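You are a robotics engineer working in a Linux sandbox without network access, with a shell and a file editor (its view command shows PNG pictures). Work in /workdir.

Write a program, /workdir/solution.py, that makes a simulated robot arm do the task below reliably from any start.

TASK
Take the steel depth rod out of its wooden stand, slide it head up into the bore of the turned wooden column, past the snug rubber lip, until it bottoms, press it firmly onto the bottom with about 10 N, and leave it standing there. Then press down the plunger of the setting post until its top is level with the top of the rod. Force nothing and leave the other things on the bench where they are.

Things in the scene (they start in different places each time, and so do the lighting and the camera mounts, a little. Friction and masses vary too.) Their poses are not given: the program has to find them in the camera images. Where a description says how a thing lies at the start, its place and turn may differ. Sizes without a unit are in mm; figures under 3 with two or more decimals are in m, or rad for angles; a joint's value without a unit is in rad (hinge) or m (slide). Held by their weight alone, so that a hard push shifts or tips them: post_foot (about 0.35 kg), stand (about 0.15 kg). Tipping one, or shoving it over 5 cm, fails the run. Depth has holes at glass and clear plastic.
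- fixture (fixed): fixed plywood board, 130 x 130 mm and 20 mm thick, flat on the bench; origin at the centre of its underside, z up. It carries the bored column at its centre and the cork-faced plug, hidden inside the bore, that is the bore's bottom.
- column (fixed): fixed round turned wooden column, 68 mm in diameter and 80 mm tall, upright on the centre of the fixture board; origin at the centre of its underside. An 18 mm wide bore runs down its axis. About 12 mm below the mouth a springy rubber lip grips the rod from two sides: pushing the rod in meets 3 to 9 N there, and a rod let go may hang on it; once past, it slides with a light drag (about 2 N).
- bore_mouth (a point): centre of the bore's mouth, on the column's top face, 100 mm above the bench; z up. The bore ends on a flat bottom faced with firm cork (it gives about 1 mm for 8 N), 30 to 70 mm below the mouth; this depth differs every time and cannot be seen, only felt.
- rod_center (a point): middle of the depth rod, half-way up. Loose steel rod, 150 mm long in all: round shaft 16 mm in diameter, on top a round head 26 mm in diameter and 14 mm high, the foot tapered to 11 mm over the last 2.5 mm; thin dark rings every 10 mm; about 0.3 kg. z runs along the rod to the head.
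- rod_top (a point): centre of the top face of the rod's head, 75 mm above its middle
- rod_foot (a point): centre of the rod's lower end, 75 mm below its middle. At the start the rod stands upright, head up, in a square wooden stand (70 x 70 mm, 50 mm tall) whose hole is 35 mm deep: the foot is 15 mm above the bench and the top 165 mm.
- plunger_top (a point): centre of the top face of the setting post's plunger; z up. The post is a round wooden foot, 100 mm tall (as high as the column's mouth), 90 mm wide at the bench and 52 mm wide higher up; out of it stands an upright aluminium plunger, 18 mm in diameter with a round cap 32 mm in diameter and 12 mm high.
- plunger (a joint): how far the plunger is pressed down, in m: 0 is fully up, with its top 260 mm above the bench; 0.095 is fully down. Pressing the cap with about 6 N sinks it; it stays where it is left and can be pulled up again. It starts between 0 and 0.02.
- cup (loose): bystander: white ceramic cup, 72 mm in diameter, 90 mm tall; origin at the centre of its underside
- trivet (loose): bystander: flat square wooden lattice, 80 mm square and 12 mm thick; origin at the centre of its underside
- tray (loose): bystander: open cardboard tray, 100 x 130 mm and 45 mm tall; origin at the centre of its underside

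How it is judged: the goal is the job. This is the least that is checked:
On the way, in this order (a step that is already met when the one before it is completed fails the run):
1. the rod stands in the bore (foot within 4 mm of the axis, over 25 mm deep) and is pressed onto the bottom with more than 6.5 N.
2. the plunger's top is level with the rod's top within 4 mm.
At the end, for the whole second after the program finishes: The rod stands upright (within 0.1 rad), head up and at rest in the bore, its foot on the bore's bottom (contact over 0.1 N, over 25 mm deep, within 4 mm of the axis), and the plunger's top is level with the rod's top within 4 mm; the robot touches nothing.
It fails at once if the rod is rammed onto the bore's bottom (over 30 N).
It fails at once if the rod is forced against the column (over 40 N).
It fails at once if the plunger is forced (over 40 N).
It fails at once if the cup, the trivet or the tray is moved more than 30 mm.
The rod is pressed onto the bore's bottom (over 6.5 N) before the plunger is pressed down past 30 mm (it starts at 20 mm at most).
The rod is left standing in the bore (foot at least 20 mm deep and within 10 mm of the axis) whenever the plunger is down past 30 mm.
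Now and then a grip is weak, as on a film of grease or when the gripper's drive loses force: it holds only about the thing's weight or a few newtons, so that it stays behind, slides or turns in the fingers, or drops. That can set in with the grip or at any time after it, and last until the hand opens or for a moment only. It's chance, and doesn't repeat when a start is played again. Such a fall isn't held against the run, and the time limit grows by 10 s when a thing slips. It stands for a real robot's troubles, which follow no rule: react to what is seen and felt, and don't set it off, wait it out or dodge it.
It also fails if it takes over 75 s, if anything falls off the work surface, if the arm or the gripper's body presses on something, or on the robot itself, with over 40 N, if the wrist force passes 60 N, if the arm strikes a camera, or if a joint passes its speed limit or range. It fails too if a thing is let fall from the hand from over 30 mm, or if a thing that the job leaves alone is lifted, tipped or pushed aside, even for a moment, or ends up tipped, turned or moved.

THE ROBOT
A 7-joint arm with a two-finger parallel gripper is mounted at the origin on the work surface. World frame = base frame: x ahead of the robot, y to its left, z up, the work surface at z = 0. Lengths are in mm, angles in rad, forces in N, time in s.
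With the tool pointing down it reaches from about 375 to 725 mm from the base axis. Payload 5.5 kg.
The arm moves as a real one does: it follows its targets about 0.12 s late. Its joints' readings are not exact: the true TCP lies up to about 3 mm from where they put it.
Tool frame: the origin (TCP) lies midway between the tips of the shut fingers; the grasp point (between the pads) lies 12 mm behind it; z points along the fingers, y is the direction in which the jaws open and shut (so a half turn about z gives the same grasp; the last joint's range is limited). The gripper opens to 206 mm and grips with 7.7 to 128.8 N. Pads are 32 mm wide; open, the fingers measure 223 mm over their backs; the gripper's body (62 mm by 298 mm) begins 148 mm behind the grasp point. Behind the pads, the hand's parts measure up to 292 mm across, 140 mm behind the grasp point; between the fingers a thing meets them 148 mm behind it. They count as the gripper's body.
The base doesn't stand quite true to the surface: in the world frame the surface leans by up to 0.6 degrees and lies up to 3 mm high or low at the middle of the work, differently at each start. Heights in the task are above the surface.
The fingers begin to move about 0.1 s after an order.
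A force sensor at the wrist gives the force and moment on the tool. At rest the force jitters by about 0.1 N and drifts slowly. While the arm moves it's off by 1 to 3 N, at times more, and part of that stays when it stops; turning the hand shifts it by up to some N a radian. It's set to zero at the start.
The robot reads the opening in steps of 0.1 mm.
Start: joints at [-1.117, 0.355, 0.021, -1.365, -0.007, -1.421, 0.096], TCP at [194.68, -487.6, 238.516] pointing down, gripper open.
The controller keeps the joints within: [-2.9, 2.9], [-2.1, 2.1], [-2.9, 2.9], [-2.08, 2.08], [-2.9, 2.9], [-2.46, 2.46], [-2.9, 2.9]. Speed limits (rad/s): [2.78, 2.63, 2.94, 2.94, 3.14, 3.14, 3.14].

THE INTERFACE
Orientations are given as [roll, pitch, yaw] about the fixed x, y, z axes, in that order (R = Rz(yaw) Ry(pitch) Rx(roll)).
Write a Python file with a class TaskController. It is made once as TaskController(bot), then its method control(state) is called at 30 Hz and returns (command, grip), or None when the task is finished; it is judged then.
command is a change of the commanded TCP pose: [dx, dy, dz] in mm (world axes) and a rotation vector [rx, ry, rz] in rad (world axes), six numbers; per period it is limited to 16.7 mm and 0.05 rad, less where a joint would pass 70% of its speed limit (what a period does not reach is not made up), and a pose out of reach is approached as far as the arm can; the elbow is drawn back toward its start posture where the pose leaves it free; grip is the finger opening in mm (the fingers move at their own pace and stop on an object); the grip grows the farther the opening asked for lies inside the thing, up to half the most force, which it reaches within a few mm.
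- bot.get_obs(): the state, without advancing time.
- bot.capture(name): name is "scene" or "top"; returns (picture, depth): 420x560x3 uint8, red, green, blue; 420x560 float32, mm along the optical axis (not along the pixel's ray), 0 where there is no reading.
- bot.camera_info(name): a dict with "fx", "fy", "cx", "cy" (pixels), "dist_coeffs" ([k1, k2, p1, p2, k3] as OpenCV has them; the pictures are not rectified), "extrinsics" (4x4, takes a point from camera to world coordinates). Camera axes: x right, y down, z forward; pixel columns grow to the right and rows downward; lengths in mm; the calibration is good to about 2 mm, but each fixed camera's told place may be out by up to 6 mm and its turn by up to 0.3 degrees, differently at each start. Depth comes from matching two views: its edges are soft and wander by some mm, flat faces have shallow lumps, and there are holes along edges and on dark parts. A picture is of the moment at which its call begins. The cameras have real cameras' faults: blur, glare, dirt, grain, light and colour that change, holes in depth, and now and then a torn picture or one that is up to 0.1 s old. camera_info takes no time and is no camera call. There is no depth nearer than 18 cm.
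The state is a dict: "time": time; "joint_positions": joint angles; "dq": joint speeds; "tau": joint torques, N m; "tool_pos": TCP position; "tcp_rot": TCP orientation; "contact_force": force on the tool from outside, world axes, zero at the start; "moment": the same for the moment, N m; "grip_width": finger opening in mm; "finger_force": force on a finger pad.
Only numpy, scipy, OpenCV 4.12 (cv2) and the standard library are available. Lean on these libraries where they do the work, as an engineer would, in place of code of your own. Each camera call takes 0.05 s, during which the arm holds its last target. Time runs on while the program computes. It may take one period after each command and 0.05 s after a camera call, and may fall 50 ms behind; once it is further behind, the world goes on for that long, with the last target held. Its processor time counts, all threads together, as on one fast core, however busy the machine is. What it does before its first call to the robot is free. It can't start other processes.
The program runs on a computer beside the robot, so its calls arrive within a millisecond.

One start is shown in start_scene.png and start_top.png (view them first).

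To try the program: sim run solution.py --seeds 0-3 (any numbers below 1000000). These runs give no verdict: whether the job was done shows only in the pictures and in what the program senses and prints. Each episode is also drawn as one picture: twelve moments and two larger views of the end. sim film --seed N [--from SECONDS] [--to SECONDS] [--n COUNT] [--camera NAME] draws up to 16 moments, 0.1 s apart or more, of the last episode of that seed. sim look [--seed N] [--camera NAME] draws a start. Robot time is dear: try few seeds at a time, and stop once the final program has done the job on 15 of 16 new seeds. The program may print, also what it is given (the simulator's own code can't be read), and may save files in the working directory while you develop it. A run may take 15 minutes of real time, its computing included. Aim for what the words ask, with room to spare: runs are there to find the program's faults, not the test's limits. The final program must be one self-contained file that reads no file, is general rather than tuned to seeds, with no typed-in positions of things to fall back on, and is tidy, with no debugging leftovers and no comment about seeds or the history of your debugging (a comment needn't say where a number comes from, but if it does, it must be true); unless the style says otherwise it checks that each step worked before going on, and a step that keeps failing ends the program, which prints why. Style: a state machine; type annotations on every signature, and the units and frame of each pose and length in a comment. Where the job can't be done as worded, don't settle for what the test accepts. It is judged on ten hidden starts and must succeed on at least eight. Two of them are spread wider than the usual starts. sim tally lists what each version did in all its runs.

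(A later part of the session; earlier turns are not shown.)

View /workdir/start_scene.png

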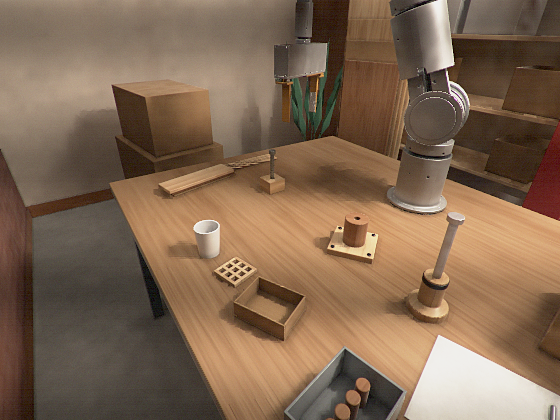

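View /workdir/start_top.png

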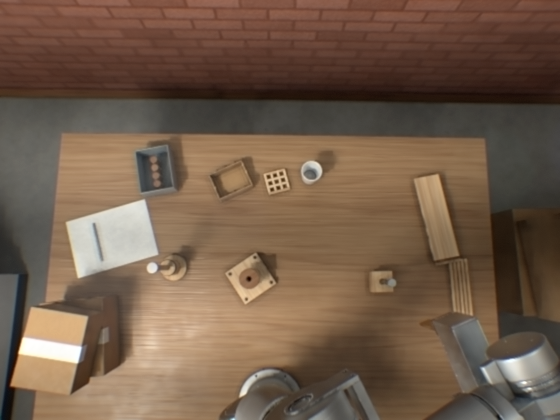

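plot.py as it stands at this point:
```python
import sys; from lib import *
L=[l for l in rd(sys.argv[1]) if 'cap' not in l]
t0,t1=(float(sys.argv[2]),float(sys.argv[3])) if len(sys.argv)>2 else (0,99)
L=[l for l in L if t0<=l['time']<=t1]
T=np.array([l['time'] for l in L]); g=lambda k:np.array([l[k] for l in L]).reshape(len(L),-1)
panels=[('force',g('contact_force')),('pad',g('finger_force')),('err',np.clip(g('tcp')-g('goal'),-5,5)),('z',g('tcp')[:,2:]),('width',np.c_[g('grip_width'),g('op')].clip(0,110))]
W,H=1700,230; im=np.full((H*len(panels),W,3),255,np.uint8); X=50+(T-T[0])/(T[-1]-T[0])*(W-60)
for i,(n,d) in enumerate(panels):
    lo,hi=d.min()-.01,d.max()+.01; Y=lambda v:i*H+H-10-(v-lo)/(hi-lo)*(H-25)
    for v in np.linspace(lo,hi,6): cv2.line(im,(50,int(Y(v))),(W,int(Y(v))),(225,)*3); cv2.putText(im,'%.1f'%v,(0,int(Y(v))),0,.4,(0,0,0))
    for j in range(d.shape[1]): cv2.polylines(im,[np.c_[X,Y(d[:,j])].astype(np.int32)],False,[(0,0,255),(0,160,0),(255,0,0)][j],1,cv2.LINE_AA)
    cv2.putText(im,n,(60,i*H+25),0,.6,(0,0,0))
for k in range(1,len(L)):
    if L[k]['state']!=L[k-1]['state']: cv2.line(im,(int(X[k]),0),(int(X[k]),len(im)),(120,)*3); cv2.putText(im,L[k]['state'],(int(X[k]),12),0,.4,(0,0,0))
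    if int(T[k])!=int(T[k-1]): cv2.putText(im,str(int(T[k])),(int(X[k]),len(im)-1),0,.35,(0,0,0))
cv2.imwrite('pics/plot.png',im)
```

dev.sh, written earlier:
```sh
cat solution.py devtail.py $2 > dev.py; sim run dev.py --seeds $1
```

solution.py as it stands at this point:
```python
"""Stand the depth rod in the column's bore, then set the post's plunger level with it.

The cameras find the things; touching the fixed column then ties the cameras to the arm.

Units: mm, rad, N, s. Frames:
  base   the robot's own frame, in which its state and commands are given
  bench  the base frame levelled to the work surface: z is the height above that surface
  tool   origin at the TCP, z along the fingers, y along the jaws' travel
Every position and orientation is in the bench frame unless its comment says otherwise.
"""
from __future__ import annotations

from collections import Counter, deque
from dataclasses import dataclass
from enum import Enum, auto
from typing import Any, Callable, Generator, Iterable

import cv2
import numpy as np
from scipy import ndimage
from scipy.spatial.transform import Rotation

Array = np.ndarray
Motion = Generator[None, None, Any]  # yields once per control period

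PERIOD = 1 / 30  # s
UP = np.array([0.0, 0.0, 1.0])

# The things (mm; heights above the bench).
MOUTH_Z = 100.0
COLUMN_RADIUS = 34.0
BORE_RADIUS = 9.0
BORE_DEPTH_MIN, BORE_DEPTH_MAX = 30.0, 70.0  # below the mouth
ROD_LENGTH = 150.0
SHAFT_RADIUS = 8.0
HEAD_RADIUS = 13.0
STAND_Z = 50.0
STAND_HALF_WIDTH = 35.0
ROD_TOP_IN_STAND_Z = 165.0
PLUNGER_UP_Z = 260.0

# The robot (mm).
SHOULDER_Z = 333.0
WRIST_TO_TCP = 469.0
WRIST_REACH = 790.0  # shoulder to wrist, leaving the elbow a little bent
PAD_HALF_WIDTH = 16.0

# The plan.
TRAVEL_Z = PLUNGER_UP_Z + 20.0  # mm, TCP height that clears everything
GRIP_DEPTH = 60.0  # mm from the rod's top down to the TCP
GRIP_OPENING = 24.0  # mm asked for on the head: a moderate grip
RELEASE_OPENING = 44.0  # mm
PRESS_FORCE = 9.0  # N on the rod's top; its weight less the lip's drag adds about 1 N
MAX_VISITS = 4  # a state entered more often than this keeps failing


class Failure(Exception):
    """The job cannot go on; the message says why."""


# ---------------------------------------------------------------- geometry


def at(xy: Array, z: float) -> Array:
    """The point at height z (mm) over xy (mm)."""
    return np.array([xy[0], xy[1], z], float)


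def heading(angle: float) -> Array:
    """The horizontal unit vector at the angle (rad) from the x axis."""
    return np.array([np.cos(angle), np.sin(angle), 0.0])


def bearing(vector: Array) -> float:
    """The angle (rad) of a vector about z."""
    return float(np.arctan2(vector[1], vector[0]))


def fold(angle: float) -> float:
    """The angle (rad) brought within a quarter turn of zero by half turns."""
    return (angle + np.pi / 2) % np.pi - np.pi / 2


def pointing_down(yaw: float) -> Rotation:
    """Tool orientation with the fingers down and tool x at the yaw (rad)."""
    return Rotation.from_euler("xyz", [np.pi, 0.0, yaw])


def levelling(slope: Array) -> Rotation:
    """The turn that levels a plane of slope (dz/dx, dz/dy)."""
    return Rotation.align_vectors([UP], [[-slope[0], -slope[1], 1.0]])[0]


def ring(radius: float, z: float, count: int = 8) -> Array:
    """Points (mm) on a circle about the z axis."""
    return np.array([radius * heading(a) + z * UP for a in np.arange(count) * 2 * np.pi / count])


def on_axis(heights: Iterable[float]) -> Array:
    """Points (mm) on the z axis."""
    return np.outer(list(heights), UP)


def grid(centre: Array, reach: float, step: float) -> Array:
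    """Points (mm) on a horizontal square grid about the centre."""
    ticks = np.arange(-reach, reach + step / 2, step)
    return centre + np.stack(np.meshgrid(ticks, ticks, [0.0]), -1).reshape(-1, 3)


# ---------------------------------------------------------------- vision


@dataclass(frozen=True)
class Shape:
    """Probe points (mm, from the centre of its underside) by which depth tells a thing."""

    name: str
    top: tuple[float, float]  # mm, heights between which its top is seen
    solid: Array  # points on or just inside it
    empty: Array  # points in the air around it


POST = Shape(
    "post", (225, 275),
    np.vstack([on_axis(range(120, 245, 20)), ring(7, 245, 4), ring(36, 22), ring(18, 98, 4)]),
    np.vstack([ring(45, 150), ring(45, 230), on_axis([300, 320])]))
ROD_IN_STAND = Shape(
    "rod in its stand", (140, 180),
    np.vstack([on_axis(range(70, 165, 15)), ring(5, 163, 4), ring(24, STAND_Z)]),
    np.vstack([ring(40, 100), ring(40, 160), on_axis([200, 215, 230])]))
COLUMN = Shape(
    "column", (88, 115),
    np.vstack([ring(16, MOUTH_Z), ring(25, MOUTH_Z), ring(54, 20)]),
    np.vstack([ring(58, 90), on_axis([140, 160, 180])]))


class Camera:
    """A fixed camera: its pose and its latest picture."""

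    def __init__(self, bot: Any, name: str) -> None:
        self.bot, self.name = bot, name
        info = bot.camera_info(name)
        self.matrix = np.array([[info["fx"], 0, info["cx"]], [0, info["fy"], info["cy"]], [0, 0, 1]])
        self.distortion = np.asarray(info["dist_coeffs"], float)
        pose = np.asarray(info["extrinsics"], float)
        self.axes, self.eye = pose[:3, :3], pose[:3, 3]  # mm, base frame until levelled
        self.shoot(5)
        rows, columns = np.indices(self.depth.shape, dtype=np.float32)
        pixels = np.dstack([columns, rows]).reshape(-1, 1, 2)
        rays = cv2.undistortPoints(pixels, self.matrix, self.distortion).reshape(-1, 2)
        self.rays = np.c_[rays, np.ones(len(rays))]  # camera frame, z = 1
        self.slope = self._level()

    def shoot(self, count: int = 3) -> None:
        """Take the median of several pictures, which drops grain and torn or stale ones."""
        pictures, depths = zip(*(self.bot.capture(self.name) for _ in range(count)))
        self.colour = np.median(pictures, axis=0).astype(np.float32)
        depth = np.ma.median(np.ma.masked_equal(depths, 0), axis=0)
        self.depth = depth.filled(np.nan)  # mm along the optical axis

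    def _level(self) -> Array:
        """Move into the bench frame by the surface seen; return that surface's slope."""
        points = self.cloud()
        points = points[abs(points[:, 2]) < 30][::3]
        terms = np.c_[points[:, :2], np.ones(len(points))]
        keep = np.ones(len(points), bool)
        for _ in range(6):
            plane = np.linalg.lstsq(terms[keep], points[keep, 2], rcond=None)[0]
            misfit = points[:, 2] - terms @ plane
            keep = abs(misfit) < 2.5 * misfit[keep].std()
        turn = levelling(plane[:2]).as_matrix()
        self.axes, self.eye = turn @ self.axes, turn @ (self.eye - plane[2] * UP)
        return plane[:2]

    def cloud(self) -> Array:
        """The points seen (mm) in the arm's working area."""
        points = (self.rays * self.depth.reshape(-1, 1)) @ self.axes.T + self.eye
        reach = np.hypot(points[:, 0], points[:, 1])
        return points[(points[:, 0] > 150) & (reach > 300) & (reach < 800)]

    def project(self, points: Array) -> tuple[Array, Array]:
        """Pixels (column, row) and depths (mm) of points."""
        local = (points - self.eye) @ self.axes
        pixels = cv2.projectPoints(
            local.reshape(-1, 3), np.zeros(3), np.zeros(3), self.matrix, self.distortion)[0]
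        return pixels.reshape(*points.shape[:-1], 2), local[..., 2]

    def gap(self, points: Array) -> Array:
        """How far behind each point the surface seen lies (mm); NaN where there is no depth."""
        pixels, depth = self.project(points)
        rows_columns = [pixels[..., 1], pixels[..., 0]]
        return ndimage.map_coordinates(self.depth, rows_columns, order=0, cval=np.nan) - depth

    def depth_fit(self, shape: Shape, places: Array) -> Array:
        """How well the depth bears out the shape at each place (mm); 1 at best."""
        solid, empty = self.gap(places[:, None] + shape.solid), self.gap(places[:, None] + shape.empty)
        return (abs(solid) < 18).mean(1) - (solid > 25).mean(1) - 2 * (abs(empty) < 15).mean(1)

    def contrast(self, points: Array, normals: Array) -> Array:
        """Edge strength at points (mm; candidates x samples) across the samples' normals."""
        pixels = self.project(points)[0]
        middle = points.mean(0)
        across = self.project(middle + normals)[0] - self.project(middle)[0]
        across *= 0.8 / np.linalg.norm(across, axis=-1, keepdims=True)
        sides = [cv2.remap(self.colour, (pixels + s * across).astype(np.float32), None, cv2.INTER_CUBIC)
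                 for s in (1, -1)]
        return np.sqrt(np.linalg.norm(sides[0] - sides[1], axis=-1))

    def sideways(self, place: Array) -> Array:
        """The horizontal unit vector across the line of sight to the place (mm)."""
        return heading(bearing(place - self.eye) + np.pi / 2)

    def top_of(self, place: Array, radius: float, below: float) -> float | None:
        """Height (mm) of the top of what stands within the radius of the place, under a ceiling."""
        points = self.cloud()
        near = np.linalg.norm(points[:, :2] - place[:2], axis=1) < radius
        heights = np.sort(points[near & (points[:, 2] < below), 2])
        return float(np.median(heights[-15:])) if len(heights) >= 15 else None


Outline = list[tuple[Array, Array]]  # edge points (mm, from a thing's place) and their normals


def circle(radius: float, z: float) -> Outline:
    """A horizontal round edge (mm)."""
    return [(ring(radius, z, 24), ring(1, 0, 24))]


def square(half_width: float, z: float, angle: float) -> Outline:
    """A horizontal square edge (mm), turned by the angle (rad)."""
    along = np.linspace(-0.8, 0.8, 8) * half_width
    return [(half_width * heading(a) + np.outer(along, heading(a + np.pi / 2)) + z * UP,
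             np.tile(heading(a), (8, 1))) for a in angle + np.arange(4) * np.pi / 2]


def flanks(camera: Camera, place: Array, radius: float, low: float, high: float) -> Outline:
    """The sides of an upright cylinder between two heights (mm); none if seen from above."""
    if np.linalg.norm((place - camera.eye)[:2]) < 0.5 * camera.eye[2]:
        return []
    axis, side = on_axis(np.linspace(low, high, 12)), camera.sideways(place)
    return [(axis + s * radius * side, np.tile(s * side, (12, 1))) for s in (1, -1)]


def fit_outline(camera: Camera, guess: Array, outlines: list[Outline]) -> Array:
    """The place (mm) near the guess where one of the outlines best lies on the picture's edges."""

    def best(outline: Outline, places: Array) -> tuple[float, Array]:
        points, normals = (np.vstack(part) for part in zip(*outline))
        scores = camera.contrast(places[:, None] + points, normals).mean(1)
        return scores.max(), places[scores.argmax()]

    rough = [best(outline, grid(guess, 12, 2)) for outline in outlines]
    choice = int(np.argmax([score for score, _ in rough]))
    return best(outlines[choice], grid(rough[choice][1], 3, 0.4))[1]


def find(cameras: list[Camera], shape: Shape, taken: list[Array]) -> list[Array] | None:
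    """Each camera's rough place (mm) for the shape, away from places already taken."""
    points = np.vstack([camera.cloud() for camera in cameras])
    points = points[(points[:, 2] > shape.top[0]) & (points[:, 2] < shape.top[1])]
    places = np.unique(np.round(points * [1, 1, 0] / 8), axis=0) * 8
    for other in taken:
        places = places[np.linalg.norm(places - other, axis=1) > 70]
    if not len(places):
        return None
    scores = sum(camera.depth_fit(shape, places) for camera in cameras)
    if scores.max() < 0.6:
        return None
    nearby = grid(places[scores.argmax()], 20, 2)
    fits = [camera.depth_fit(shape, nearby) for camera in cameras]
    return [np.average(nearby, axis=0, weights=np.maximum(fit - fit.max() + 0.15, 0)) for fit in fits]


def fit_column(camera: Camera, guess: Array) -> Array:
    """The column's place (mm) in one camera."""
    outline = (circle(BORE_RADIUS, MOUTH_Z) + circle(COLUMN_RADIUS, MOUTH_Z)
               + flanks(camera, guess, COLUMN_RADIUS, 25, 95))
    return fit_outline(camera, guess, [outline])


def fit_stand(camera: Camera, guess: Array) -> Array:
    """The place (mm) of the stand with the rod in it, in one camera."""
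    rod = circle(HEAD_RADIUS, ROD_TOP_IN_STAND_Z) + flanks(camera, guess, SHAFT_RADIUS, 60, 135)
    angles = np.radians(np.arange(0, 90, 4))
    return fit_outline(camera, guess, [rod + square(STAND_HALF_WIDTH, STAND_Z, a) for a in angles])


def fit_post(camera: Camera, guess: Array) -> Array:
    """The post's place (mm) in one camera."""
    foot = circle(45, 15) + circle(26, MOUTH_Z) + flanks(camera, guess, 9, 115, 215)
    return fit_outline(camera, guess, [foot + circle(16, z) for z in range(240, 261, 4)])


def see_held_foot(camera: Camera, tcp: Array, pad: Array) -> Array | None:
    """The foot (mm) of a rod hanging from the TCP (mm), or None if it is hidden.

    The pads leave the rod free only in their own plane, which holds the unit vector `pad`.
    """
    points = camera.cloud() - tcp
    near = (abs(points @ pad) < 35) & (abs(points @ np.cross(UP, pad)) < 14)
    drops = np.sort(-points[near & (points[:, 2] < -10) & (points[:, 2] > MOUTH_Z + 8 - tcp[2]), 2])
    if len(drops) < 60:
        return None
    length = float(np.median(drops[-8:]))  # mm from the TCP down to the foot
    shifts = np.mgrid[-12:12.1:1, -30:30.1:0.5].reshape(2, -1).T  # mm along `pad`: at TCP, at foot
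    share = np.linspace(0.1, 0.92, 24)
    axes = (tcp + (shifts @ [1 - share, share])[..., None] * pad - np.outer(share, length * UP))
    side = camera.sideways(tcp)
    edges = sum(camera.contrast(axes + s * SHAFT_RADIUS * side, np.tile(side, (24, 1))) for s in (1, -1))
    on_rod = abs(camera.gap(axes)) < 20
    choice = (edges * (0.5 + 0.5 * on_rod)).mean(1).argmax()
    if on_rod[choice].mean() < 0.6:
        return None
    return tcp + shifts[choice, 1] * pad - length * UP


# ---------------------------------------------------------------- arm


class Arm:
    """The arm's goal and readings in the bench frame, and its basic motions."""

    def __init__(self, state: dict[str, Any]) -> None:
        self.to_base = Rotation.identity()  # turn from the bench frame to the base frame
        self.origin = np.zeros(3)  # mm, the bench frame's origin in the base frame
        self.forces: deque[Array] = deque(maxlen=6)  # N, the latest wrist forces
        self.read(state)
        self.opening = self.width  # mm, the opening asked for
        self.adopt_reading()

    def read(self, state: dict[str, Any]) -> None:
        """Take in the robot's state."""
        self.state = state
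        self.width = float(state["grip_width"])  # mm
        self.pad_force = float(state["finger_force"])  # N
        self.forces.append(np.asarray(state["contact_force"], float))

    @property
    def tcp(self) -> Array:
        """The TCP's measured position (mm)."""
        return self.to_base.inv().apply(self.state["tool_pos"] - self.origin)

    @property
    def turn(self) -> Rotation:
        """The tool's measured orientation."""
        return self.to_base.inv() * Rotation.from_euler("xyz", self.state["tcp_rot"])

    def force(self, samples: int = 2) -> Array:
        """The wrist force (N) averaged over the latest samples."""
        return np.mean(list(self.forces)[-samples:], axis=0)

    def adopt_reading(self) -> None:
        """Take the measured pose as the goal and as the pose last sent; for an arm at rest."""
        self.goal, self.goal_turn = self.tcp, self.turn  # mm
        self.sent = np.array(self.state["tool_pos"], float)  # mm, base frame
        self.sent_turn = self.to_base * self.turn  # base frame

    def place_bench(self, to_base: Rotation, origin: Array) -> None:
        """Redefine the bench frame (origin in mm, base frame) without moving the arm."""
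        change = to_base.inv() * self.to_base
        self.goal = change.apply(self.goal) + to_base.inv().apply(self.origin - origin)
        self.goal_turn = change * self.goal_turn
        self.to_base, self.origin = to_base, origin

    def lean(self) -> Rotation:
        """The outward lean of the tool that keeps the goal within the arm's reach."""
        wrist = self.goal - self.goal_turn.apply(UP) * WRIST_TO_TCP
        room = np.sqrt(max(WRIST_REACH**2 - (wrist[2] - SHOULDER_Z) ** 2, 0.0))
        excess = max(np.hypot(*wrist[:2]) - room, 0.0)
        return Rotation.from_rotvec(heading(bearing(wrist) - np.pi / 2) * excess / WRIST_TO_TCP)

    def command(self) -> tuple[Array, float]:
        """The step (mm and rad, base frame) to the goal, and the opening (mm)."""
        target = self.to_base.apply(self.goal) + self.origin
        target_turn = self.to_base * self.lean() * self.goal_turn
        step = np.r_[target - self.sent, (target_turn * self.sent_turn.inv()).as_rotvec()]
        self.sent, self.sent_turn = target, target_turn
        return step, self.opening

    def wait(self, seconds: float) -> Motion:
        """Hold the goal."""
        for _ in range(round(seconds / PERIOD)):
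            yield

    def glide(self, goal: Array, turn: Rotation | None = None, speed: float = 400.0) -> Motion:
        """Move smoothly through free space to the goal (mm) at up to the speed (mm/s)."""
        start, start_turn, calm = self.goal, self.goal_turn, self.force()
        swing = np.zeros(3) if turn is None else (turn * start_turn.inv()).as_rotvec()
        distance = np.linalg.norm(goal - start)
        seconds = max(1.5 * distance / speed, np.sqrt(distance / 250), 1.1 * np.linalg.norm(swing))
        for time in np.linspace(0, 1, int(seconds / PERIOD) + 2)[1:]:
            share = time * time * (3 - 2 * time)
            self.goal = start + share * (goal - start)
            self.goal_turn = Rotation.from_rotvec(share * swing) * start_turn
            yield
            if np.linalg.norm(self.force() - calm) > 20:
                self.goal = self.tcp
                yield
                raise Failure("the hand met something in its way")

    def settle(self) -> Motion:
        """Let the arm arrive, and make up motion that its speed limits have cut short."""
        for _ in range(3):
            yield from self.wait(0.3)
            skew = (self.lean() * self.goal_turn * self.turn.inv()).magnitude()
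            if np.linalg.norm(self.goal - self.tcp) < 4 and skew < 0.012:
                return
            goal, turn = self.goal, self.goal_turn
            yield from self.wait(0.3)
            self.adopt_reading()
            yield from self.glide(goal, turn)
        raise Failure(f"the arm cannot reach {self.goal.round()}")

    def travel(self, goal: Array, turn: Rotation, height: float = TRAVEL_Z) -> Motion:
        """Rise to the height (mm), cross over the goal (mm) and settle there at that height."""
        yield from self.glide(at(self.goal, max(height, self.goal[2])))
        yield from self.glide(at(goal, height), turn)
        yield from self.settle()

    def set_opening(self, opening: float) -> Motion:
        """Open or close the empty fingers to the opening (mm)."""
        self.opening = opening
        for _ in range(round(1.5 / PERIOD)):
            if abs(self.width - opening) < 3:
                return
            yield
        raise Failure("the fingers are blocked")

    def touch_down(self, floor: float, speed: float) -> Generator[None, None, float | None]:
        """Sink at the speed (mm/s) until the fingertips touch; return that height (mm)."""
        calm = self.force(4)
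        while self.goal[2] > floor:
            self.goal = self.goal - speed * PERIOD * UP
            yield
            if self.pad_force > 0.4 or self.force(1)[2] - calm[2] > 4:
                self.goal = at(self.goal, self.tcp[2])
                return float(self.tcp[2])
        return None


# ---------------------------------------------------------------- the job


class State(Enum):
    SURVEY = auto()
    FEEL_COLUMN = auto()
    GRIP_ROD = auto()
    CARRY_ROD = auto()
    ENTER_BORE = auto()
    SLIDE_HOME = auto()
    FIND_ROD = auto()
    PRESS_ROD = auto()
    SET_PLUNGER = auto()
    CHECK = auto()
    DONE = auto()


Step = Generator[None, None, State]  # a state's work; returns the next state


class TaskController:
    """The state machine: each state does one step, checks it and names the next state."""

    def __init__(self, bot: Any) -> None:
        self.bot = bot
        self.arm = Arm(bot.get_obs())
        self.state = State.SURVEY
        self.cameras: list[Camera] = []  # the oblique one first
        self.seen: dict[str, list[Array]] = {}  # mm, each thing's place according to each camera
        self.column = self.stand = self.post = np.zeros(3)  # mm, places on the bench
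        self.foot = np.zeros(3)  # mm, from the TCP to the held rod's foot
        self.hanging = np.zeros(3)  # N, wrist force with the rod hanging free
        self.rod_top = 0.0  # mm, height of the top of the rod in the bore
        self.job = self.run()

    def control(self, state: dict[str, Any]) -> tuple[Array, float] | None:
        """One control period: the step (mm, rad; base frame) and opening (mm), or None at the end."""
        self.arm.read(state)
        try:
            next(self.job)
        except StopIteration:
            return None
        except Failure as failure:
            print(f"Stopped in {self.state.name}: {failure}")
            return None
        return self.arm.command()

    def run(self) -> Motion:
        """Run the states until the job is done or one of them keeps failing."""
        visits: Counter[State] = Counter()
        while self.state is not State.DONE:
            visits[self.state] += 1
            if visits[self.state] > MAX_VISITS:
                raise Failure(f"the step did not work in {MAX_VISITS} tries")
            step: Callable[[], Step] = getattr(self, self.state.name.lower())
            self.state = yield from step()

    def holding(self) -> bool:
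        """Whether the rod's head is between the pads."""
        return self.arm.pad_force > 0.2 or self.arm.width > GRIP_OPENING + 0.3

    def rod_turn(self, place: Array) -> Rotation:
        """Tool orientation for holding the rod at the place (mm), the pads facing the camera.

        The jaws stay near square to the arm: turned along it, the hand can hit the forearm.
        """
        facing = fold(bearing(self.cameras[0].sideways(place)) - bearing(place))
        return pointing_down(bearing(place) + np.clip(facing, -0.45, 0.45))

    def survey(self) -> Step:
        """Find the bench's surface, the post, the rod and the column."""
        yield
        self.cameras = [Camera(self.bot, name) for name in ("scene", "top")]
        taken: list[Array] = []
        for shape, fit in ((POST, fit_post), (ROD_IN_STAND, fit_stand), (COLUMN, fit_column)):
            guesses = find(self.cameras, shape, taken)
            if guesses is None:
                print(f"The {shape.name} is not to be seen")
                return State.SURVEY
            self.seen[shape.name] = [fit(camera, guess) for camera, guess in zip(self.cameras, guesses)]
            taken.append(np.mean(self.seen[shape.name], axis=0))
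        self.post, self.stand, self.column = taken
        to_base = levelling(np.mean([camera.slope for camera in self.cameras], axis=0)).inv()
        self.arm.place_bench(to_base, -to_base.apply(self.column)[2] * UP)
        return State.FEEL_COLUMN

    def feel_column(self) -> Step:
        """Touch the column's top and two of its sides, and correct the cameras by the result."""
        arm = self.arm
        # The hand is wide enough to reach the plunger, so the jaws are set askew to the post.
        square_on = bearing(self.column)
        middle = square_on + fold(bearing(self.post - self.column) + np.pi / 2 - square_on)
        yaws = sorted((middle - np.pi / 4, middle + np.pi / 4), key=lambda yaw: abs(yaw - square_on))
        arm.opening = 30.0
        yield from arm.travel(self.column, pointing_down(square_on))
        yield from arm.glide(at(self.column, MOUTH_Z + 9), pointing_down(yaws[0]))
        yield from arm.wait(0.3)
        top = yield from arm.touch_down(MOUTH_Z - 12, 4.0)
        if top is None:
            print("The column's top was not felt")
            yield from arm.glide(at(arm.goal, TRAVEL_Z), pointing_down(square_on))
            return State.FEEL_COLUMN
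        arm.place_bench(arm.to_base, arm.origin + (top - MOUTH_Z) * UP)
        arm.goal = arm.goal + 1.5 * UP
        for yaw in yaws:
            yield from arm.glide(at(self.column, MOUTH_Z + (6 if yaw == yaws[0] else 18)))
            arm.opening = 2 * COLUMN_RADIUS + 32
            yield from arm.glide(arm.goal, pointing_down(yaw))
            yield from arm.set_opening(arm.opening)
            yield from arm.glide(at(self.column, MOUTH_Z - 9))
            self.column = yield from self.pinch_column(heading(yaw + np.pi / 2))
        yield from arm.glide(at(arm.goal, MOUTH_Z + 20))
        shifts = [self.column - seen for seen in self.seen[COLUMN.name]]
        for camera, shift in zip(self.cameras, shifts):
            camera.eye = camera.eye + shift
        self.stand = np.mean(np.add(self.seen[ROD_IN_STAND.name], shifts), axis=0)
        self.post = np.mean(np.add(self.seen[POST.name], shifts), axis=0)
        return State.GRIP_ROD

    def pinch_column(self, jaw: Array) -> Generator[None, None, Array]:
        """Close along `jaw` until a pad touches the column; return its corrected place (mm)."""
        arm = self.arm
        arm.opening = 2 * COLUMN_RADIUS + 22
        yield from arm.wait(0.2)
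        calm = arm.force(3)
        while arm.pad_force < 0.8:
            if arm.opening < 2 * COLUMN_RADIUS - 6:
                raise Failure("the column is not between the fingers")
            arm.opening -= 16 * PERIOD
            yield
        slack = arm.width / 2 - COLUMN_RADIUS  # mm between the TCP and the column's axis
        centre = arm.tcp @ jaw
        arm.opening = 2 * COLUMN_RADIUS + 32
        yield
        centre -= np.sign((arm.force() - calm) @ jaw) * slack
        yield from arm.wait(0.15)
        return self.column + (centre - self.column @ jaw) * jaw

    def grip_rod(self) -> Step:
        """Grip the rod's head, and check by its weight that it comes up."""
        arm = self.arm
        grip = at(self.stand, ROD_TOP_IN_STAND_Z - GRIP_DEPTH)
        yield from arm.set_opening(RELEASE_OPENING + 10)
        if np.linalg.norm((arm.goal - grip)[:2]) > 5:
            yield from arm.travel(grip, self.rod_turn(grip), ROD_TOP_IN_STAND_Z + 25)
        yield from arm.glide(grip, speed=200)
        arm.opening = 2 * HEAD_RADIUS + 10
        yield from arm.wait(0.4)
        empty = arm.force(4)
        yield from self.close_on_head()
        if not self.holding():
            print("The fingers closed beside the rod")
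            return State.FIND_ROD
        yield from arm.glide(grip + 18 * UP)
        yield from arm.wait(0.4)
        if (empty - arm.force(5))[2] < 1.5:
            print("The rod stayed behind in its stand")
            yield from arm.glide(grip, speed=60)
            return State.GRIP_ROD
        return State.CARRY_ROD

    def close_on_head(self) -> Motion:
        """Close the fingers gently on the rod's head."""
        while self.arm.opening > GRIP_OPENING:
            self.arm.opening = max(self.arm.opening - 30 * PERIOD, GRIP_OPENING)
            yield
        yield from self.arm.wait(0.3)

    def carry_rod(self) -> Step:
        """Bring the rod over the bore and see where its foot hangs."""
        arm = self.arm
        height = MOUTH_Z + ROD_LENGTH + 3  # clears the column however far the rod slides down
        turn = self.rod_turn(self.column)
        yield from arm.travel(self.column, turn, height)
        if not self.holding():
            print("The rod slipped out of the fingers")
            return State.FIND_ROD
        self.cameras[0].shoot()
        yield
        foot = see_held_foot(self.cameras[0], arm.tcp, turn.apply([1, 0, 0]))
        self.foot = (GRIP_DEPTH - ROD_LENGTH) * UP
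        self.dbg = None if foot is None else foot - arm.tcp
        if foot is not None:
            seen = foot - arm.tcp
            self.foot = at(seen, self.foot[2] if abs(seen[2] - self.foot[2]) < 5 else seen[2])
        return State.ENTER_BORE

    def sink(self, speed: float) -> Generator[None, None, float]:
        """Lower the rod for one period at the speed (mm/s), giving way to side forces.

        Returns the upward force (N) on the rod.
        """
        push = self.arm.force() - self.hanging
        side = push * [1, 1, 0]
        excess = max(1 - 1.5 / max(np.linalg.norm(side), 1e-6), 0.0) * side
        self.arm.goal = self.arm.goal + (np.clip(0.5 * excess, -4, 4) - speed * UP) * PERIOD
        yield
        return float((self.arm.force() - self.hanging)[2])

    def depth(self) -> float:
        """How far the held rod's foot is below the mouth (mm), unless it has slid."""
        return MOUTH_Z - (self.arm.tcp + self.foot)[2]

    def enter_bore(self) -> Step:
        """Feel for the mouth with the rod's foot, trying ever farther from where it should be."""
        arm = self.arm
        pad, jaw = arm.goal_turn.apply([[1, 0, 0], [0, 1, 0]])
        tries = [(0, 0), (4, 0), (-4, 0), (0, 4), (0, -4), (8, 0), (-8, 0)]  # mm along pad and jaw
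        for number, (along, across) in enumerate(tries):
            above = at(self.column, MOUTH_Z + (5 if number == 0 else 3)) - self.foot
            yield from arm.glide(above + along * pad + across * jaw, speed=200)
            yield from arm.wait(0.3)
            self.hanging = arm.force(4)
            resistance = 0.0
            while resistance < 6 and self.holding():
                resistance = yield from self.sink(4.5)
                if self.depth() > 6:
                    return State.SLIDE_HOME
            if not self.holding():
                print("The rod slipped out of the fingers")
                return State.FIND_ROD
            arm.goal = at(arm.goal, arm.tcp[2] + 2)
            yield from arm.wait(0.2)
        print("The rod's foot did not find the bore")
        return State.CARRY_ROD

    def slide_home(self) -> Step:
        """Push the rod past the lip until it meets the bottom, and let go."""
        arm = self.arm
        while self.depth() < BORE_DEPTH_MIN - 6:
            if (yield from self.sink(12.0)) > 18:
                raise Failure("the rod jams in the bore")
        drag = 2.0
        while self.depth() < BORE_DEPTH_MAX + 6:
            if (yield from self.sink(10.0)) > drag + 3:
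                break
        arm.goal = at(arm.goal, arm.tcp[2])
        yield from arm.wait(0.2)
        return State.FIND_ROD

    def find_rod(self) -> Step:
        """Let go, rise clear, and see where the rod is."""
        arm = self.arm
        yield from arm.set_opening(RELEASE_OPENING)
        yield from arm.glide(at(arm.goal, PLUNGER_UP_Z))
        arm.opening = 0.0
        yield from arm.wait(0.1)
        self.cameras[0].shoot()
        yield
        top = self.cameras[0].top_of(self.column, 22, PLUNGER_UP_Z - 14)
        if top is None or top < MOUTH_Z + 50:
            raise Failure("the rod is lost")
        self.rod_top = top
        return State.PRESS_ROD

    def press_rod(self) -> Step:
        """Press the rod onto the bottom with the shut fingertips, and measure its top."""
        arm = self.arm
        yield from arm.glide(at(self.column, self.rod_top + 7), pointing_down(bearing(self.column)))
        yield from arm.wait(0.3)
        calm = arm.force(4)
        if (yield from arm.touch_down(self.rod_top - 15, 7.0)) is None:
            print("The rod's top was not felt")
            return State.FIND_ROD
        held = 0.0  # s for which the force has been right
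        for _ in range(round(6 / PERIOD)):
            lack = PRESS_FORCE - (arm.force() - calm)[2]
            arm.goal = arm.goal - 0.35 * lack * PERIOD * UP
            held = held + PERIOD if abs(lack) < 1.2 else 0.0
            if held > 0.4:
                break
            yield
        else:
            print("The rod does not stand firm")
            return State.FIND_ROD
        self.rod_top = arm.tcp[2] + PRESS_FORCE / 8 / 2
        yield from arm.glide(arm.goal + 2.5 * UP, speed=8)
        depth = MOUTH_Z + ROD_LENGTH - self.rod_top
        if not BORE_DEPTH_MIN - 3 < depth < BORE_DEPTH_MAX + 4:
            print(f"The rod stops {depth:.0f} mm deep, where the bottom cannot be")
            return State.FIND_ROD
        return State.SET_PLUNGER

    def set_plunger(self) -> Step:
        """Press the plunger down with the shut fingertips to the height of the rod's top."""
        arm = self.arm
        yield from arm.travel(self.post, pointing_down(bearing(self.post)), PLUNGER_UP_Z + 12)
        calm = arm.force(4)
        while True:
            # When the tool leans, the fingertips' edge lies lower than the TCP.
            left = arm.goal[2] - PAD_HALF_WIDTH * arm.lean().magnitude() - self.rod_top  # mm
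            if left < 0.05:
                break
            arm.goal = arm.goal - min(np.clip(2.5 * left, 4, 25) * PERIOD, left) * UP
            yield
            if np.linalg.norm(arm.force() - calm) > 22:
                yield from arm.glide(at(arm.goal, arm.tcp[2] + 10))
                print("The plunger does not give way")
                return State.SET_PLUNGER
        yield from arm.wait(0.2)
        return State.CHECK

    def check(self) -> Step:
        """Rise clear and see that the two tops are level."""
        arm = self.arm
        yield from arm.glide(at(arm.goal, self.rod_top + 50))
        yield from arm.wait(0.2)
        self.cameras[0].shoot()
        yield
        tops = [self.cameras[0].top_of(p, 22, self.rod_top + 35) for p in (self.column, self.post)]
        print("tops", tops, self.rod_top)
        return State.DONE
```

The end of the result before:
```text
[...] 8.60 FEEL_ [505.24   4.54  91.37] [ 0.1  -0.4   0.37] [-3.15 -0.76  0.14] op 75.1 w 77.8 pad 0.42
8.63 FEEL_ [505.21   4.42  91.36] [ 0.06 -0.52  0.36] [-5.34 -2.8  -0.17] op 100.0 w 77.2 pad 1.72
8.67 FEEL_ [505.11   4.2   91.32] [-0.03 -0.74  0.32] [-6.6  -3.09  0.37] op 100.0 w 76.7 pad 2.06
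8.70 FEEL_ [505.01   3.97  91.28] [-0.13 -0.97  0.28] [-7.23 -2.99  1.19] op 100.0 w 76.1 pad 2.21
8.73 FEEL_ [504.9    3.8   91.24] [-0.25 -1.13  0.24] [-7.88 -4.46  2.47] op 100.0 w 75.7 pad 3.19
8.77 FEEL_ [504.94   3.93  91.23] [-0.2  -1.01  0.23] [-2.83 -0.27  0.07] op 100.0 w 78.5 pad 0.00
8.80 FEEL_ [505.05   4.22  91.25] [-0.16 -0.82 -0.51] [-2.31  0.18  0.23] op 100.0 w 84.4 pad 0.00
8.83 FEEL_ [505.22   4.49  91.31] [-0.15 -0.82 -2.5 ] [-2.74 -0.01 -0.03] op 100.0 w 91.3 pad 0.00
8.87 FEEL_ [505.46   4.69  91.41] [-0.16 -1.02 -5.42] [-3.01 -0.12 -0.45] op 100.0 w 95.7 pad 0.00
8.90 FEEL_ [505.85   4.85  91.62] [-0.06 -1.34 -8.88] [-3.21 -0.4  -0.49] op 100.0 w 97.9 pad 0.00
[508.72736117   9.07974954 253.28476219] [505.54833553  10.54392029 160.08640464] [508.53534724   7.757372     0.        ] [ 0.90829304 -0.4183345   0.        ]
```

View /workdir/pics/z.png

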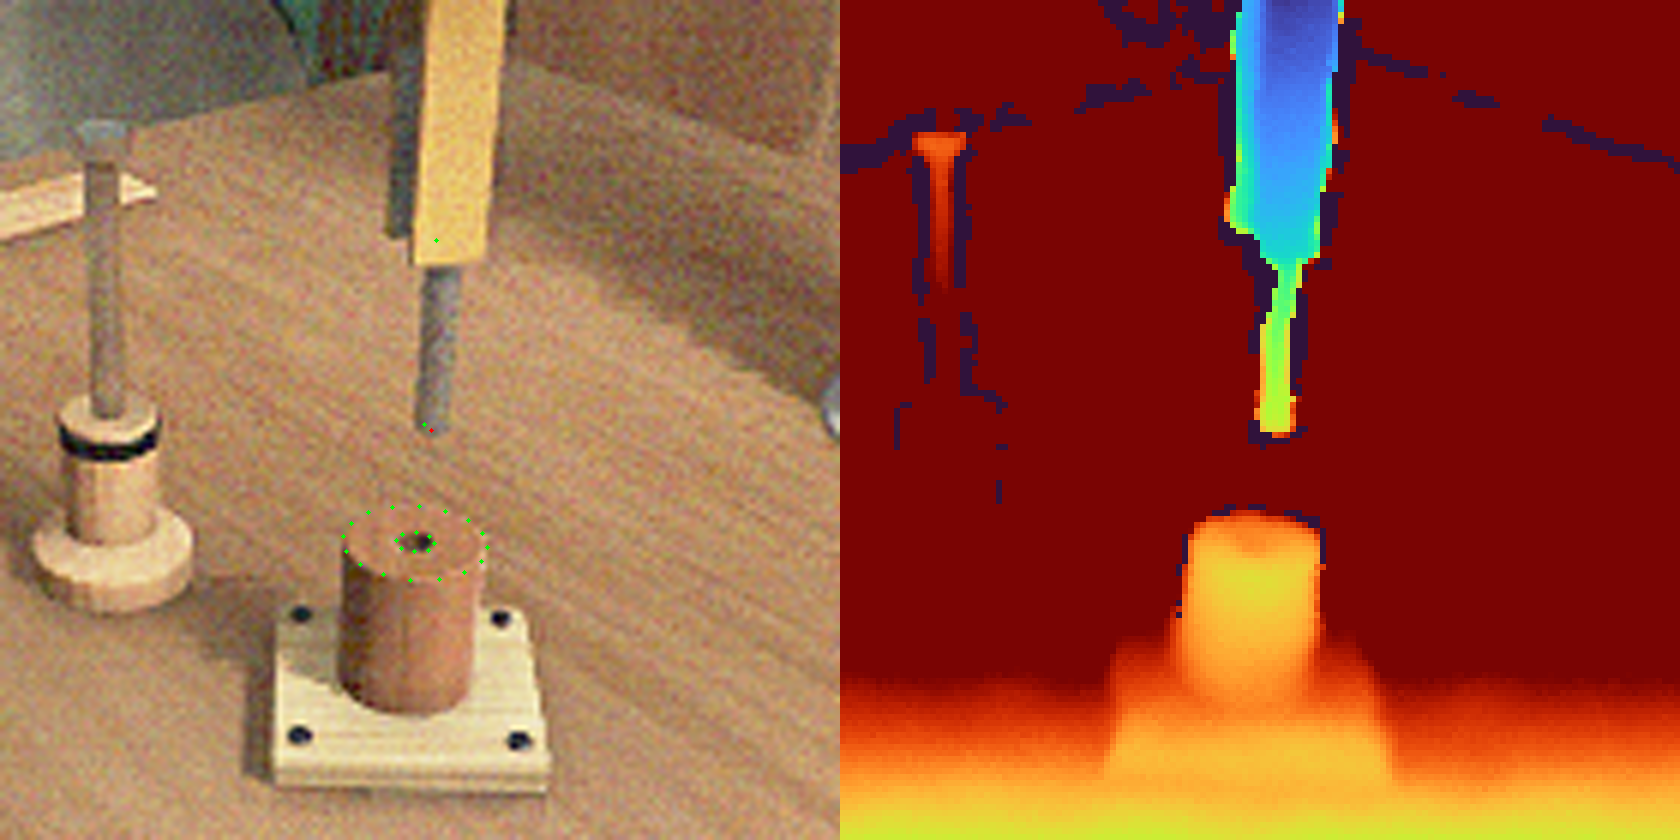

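```bash
cd /workdir; python3 - <<'E'
import re
s=open('solution.py').read()
a=s.index('def see_held_foot'); b=s.index('# ---------------------------------------------------------------- arm')
s=s[:a]+'''@dataclass(frozen=True)
class Sighting:
    """One look at the rod hanging from the hand; lengths in mm from the TCP."""

    side: Array  # tool frame (x, y): the unit vector along which the offsets are seen
    upper: float  # offset of the rod's axis at the TCP's level
    lower: float  # offset of its foot
    length: float  # drop to its foot


def sight_held_rod(camera: Camera, tcp: Array, turn: Rotation) -> Sighting | None:
    """Measure the rod below the TCP (mm) of a downward tool; None if it is not to be seen."""
    side = camera.sideways(tcp)
    points = camera.cloud() - tcp
    near = (abs(points @ side) < 35) & (abs(points @ np.cross(UP, side)) < 22)
    drops = np.sort(-points[near & (points[:, 2] < -10) & (points[:, 2] > MOUTH_Z + 8 - tcp[2]), 2])
    if len(drops) < 30:
        return None
    length = float(np.median(drops[-6:]))
    offsets = np.mgrid[-16:16.1:0.5, -30:30.1:0.5].reshape(2, -1).T  # upper, lower
    share = np.linspace(0.2, 0.92, 16)
    axes = tcp + (offsets @ [1 - share, share])[..., None] * side - np.outer(share, length * UP)
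    normals = np.tile(side, (len(share), 1))
    edges = sum(camera.contrast(axes + s * SHAFT_RADIUS * side, normals) for s in (1, -1))
    on_rod = (abs(camera.gap(axes)) < 35).mean(1)
    choice = (edges.mean(1) * (1 + np.minimum(on_rod, 0.7))).argmax()
    if on_rod[choice] < 0.4:
        return None
    return Sighting(turn.inv().apply(side)[:2], *offsets[choice], length)


def held_rod_pose(sightings: list[Sighting]) -> tuple[Array, Array]:
    """The rod's foot (mm) and its direction from head to foot, both in the tool frame."""
    length = sightings[-1].length if sightings else ROD_LENGTH - GRIP_DEPTH
    # Unknowns: the axis' (x, y) at the TCP's level and at the foot. Rows are weighted by 1/error.
    beyond = (ROD_LENGTH - 7 - length) / length
    head = np.kron([1 + beyond, -beyond], np.eye(2))
    rows = [head[0] / 5, head[1] / 0.7, *np.kron([0, 1], np.eye(2)) / 10]
    values = [0.0] * 4
    for look in sightings:
        rows += [np.kron([1, 0], look.side) / 0.8, np.kron([0, 1], look.side) / 0.5]
        values += [look.upper / 0.8, look.lower / 0.5]
    upper, lower = np.linalg.lstsq(np.array(rows), values, rcond=None)[0].reshape(2, 2)
    direction = np.r_[lower - upper, length]
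    return np.r_[lower, length], direction / np.linalg.norm(direction)


'''+s[b:]
a=s.index('    def touch_down'); b=s.index('# ---------------------------------------------------------------- the job')
s=s[:a]+'''    def approach(self, height: float, speed: float) -> Motion:
        """Sink to the height (mm), arriving at the speed (mm/s): joints that stop stick."""
        pace = 0.0
        while self.goal[2] > height:
            pace = min(pace + 800 * PERIOD, 250, speed + 4.5 * max(self.goal[2] - height - 1, 0))
            self.goal = self.goal - pace * PERIOD * UP
            yield

    def touch_down(self, floor: float, speed: float) -> Generator[None, None, float | None]:
        """Sink at the speed (mm/s) until the fingertips touch; return that height (mm)."""
        calm = self.force(4)
        while self.goal[2] > floor:
            if self.pad_force > 0.4 or self.force(1)[2] - calm[2] > 4:
                self.goal = at(self.goal, self.tcp[2])
                return float(self.tcp[2])
            self.goal = self.goal - speed * PERIOD * UP
            yield
        return None


'''+s[b:]
s=s.replace('''        yield from arm.travel(self.column, pointing_down(square_on))
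        yield from arm.glide(at(self.column, MOUTH_Z + 9), pointing_down(yaws[0]))
        yield from arm.wait(0.3)
''','''        yield from arm.travel(self.column, pointing_down(yaws[0]))
        yield from arm.approach(MOUTH_Z + 7, 4.0)
''')
a=s.index('    def rod_turn'); b=s.index('    def survey')
s=s[:a]+s[b:]
s=s.replace("self.rod_turn(grip)","pointing_down(bearing(self.column) + SIGHTING_YAWS[0])")
s=s.replace("RELEASE_OPENING = 44.0  # mm\n","RELEASE_OPENING = 44.0  # mm\nSIGHTING_YAWS = (0.6, -0.6)  # rad from square to the arm, for the two looks at the held rod\n")
a=s.index('        turn = self.rod_turn(self.column)'); b=s.index('    def sink')
s=s[:a]+'''        sightings: list[Sighting] = []
        for yaw in SIGHTING_YAWS:
            turn = pointing_down(bearing(self.column) + yaw)
            yield from arm.travel(self.column, turn, height)
            if not self.holding():
                print("The rod slipped out of the fingers")
                return State.FIND_ROD
            self.cameras[0].shoot()
            sighting = sight_held_rod(self.cameras[0], arm.tcp, arm.turn)
            sightings += [sighting] if sighting else []
            yield
        foot, direction = held_rod_pose(sightings)
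        self.dbg = sightings, direction.round(3).tolist()
        self.plumb = Rotation.align_vectors([-UP], [turn.apply(direction)])[0] * turn
        self.foot = self.plumb.apply(foot)
        return State.ENTER_BORE

'''+s[b:]
s=s.replace('''            above = at(self.column, MOUTH_Z + (5 if number == 0 else 3)) - self.foot
            yield from arm.glide(above + along * pad + across * jaw, speed=200)
            yield from arm.wait(0.3)
''','''            entry = at(self.column, MOUTH_Z) - self.foot + along * pad + across * jaw  # mm, TCP
            yield from arm.glide(at(entry, min(arm.goal[2], entry[2] + 35)), self.plumb)
            yield from arm.approach(entry[2] + 3, 4.5)
''').replace("for number, (along, across) in enumerate(tries)","for along, across in tries").replace('''            arm.goal = at(arm.goal, arm.tcp[2] + 2)
            yield from arm.wait(0.2)
''','''            arm.goal = at(arm.goal, arm.tcp[2] + 1)
            yield from arm.glide(arm.goal + 12 * UP)
''')
s=s.replace('''        yield from arm.glide(at(self.column, self.rod_top + 7), pointing_down(bearing(self.column)))
        yield from arm.wait(0.3)
''','''        yield from arm.glide(at(self.column, self.rod_top + 30), pointing_down(bearing(self.column) - 0.3))
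        yield from arm.approach(self.rod_top + 4, 7.0)
''')
s=s.replace("        self.hanging = np.zeros(3)","        self.plumb = Rotation.identity()  # tool orientation in which the held rod hangs plumb\n        self.hanging = np.zeros(3)")
open('solution.py','w').write(s)
E
sh dev.sh 0; python3 plot.py $(ls -t data/r*.log|head -1) 16 80
```

View /workdir/pics/plot.png

```text
seed 0: ran (28.97 s, 1.1 s of it while the program computed)
  peaks (forces smoothed over 0.04 s; joint_speed as a share of its limit): {'wrist_N': 29.84, 'joint_speed': 0.41}
  printed:
    /workdir/data/r5066036300.log
    0.0 SURVEY 
    0.0 FEEL_COLUMN post [ 551.5 -188.6    0. ] stand [571.8 233.6   0. ] col [505.1   4.8   0. ] slopes [[-0.09, 0.64], [0.01, 0.43]]
    13.7 GRIP_ROD col corr [3.4 2.9 0. ] camdiff [array([3.6, 6.2, 0. ]), array([ 0.2, -2.1,  0. ])]
    18.4 CARRY_ROD 
    23.6 ENTER_BORE foot [ -7.3   4.1 -98.5] seen ([Sighting(side=array([0.2, 1. ]), upper=np.float64(-0.5), lower=np.float64(-0.5), length=88.95764312580062), Sighting(side=array([1. , 0.2]), upper=np.float64(-8.5), lower=np.float64(-8.5), length=98.39904714818434)], [-0.006, 0.008, 1.0]) grip 23.7 24.549
    27.4 SLIDE_HOME foot-col [-0.3 -0.6 93.9]
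    Stopped in SLIDE_HOME: the rod jams in the bore
seed 0 drawn, picture: /workdir/pics/film_12_0.png
1 run
```

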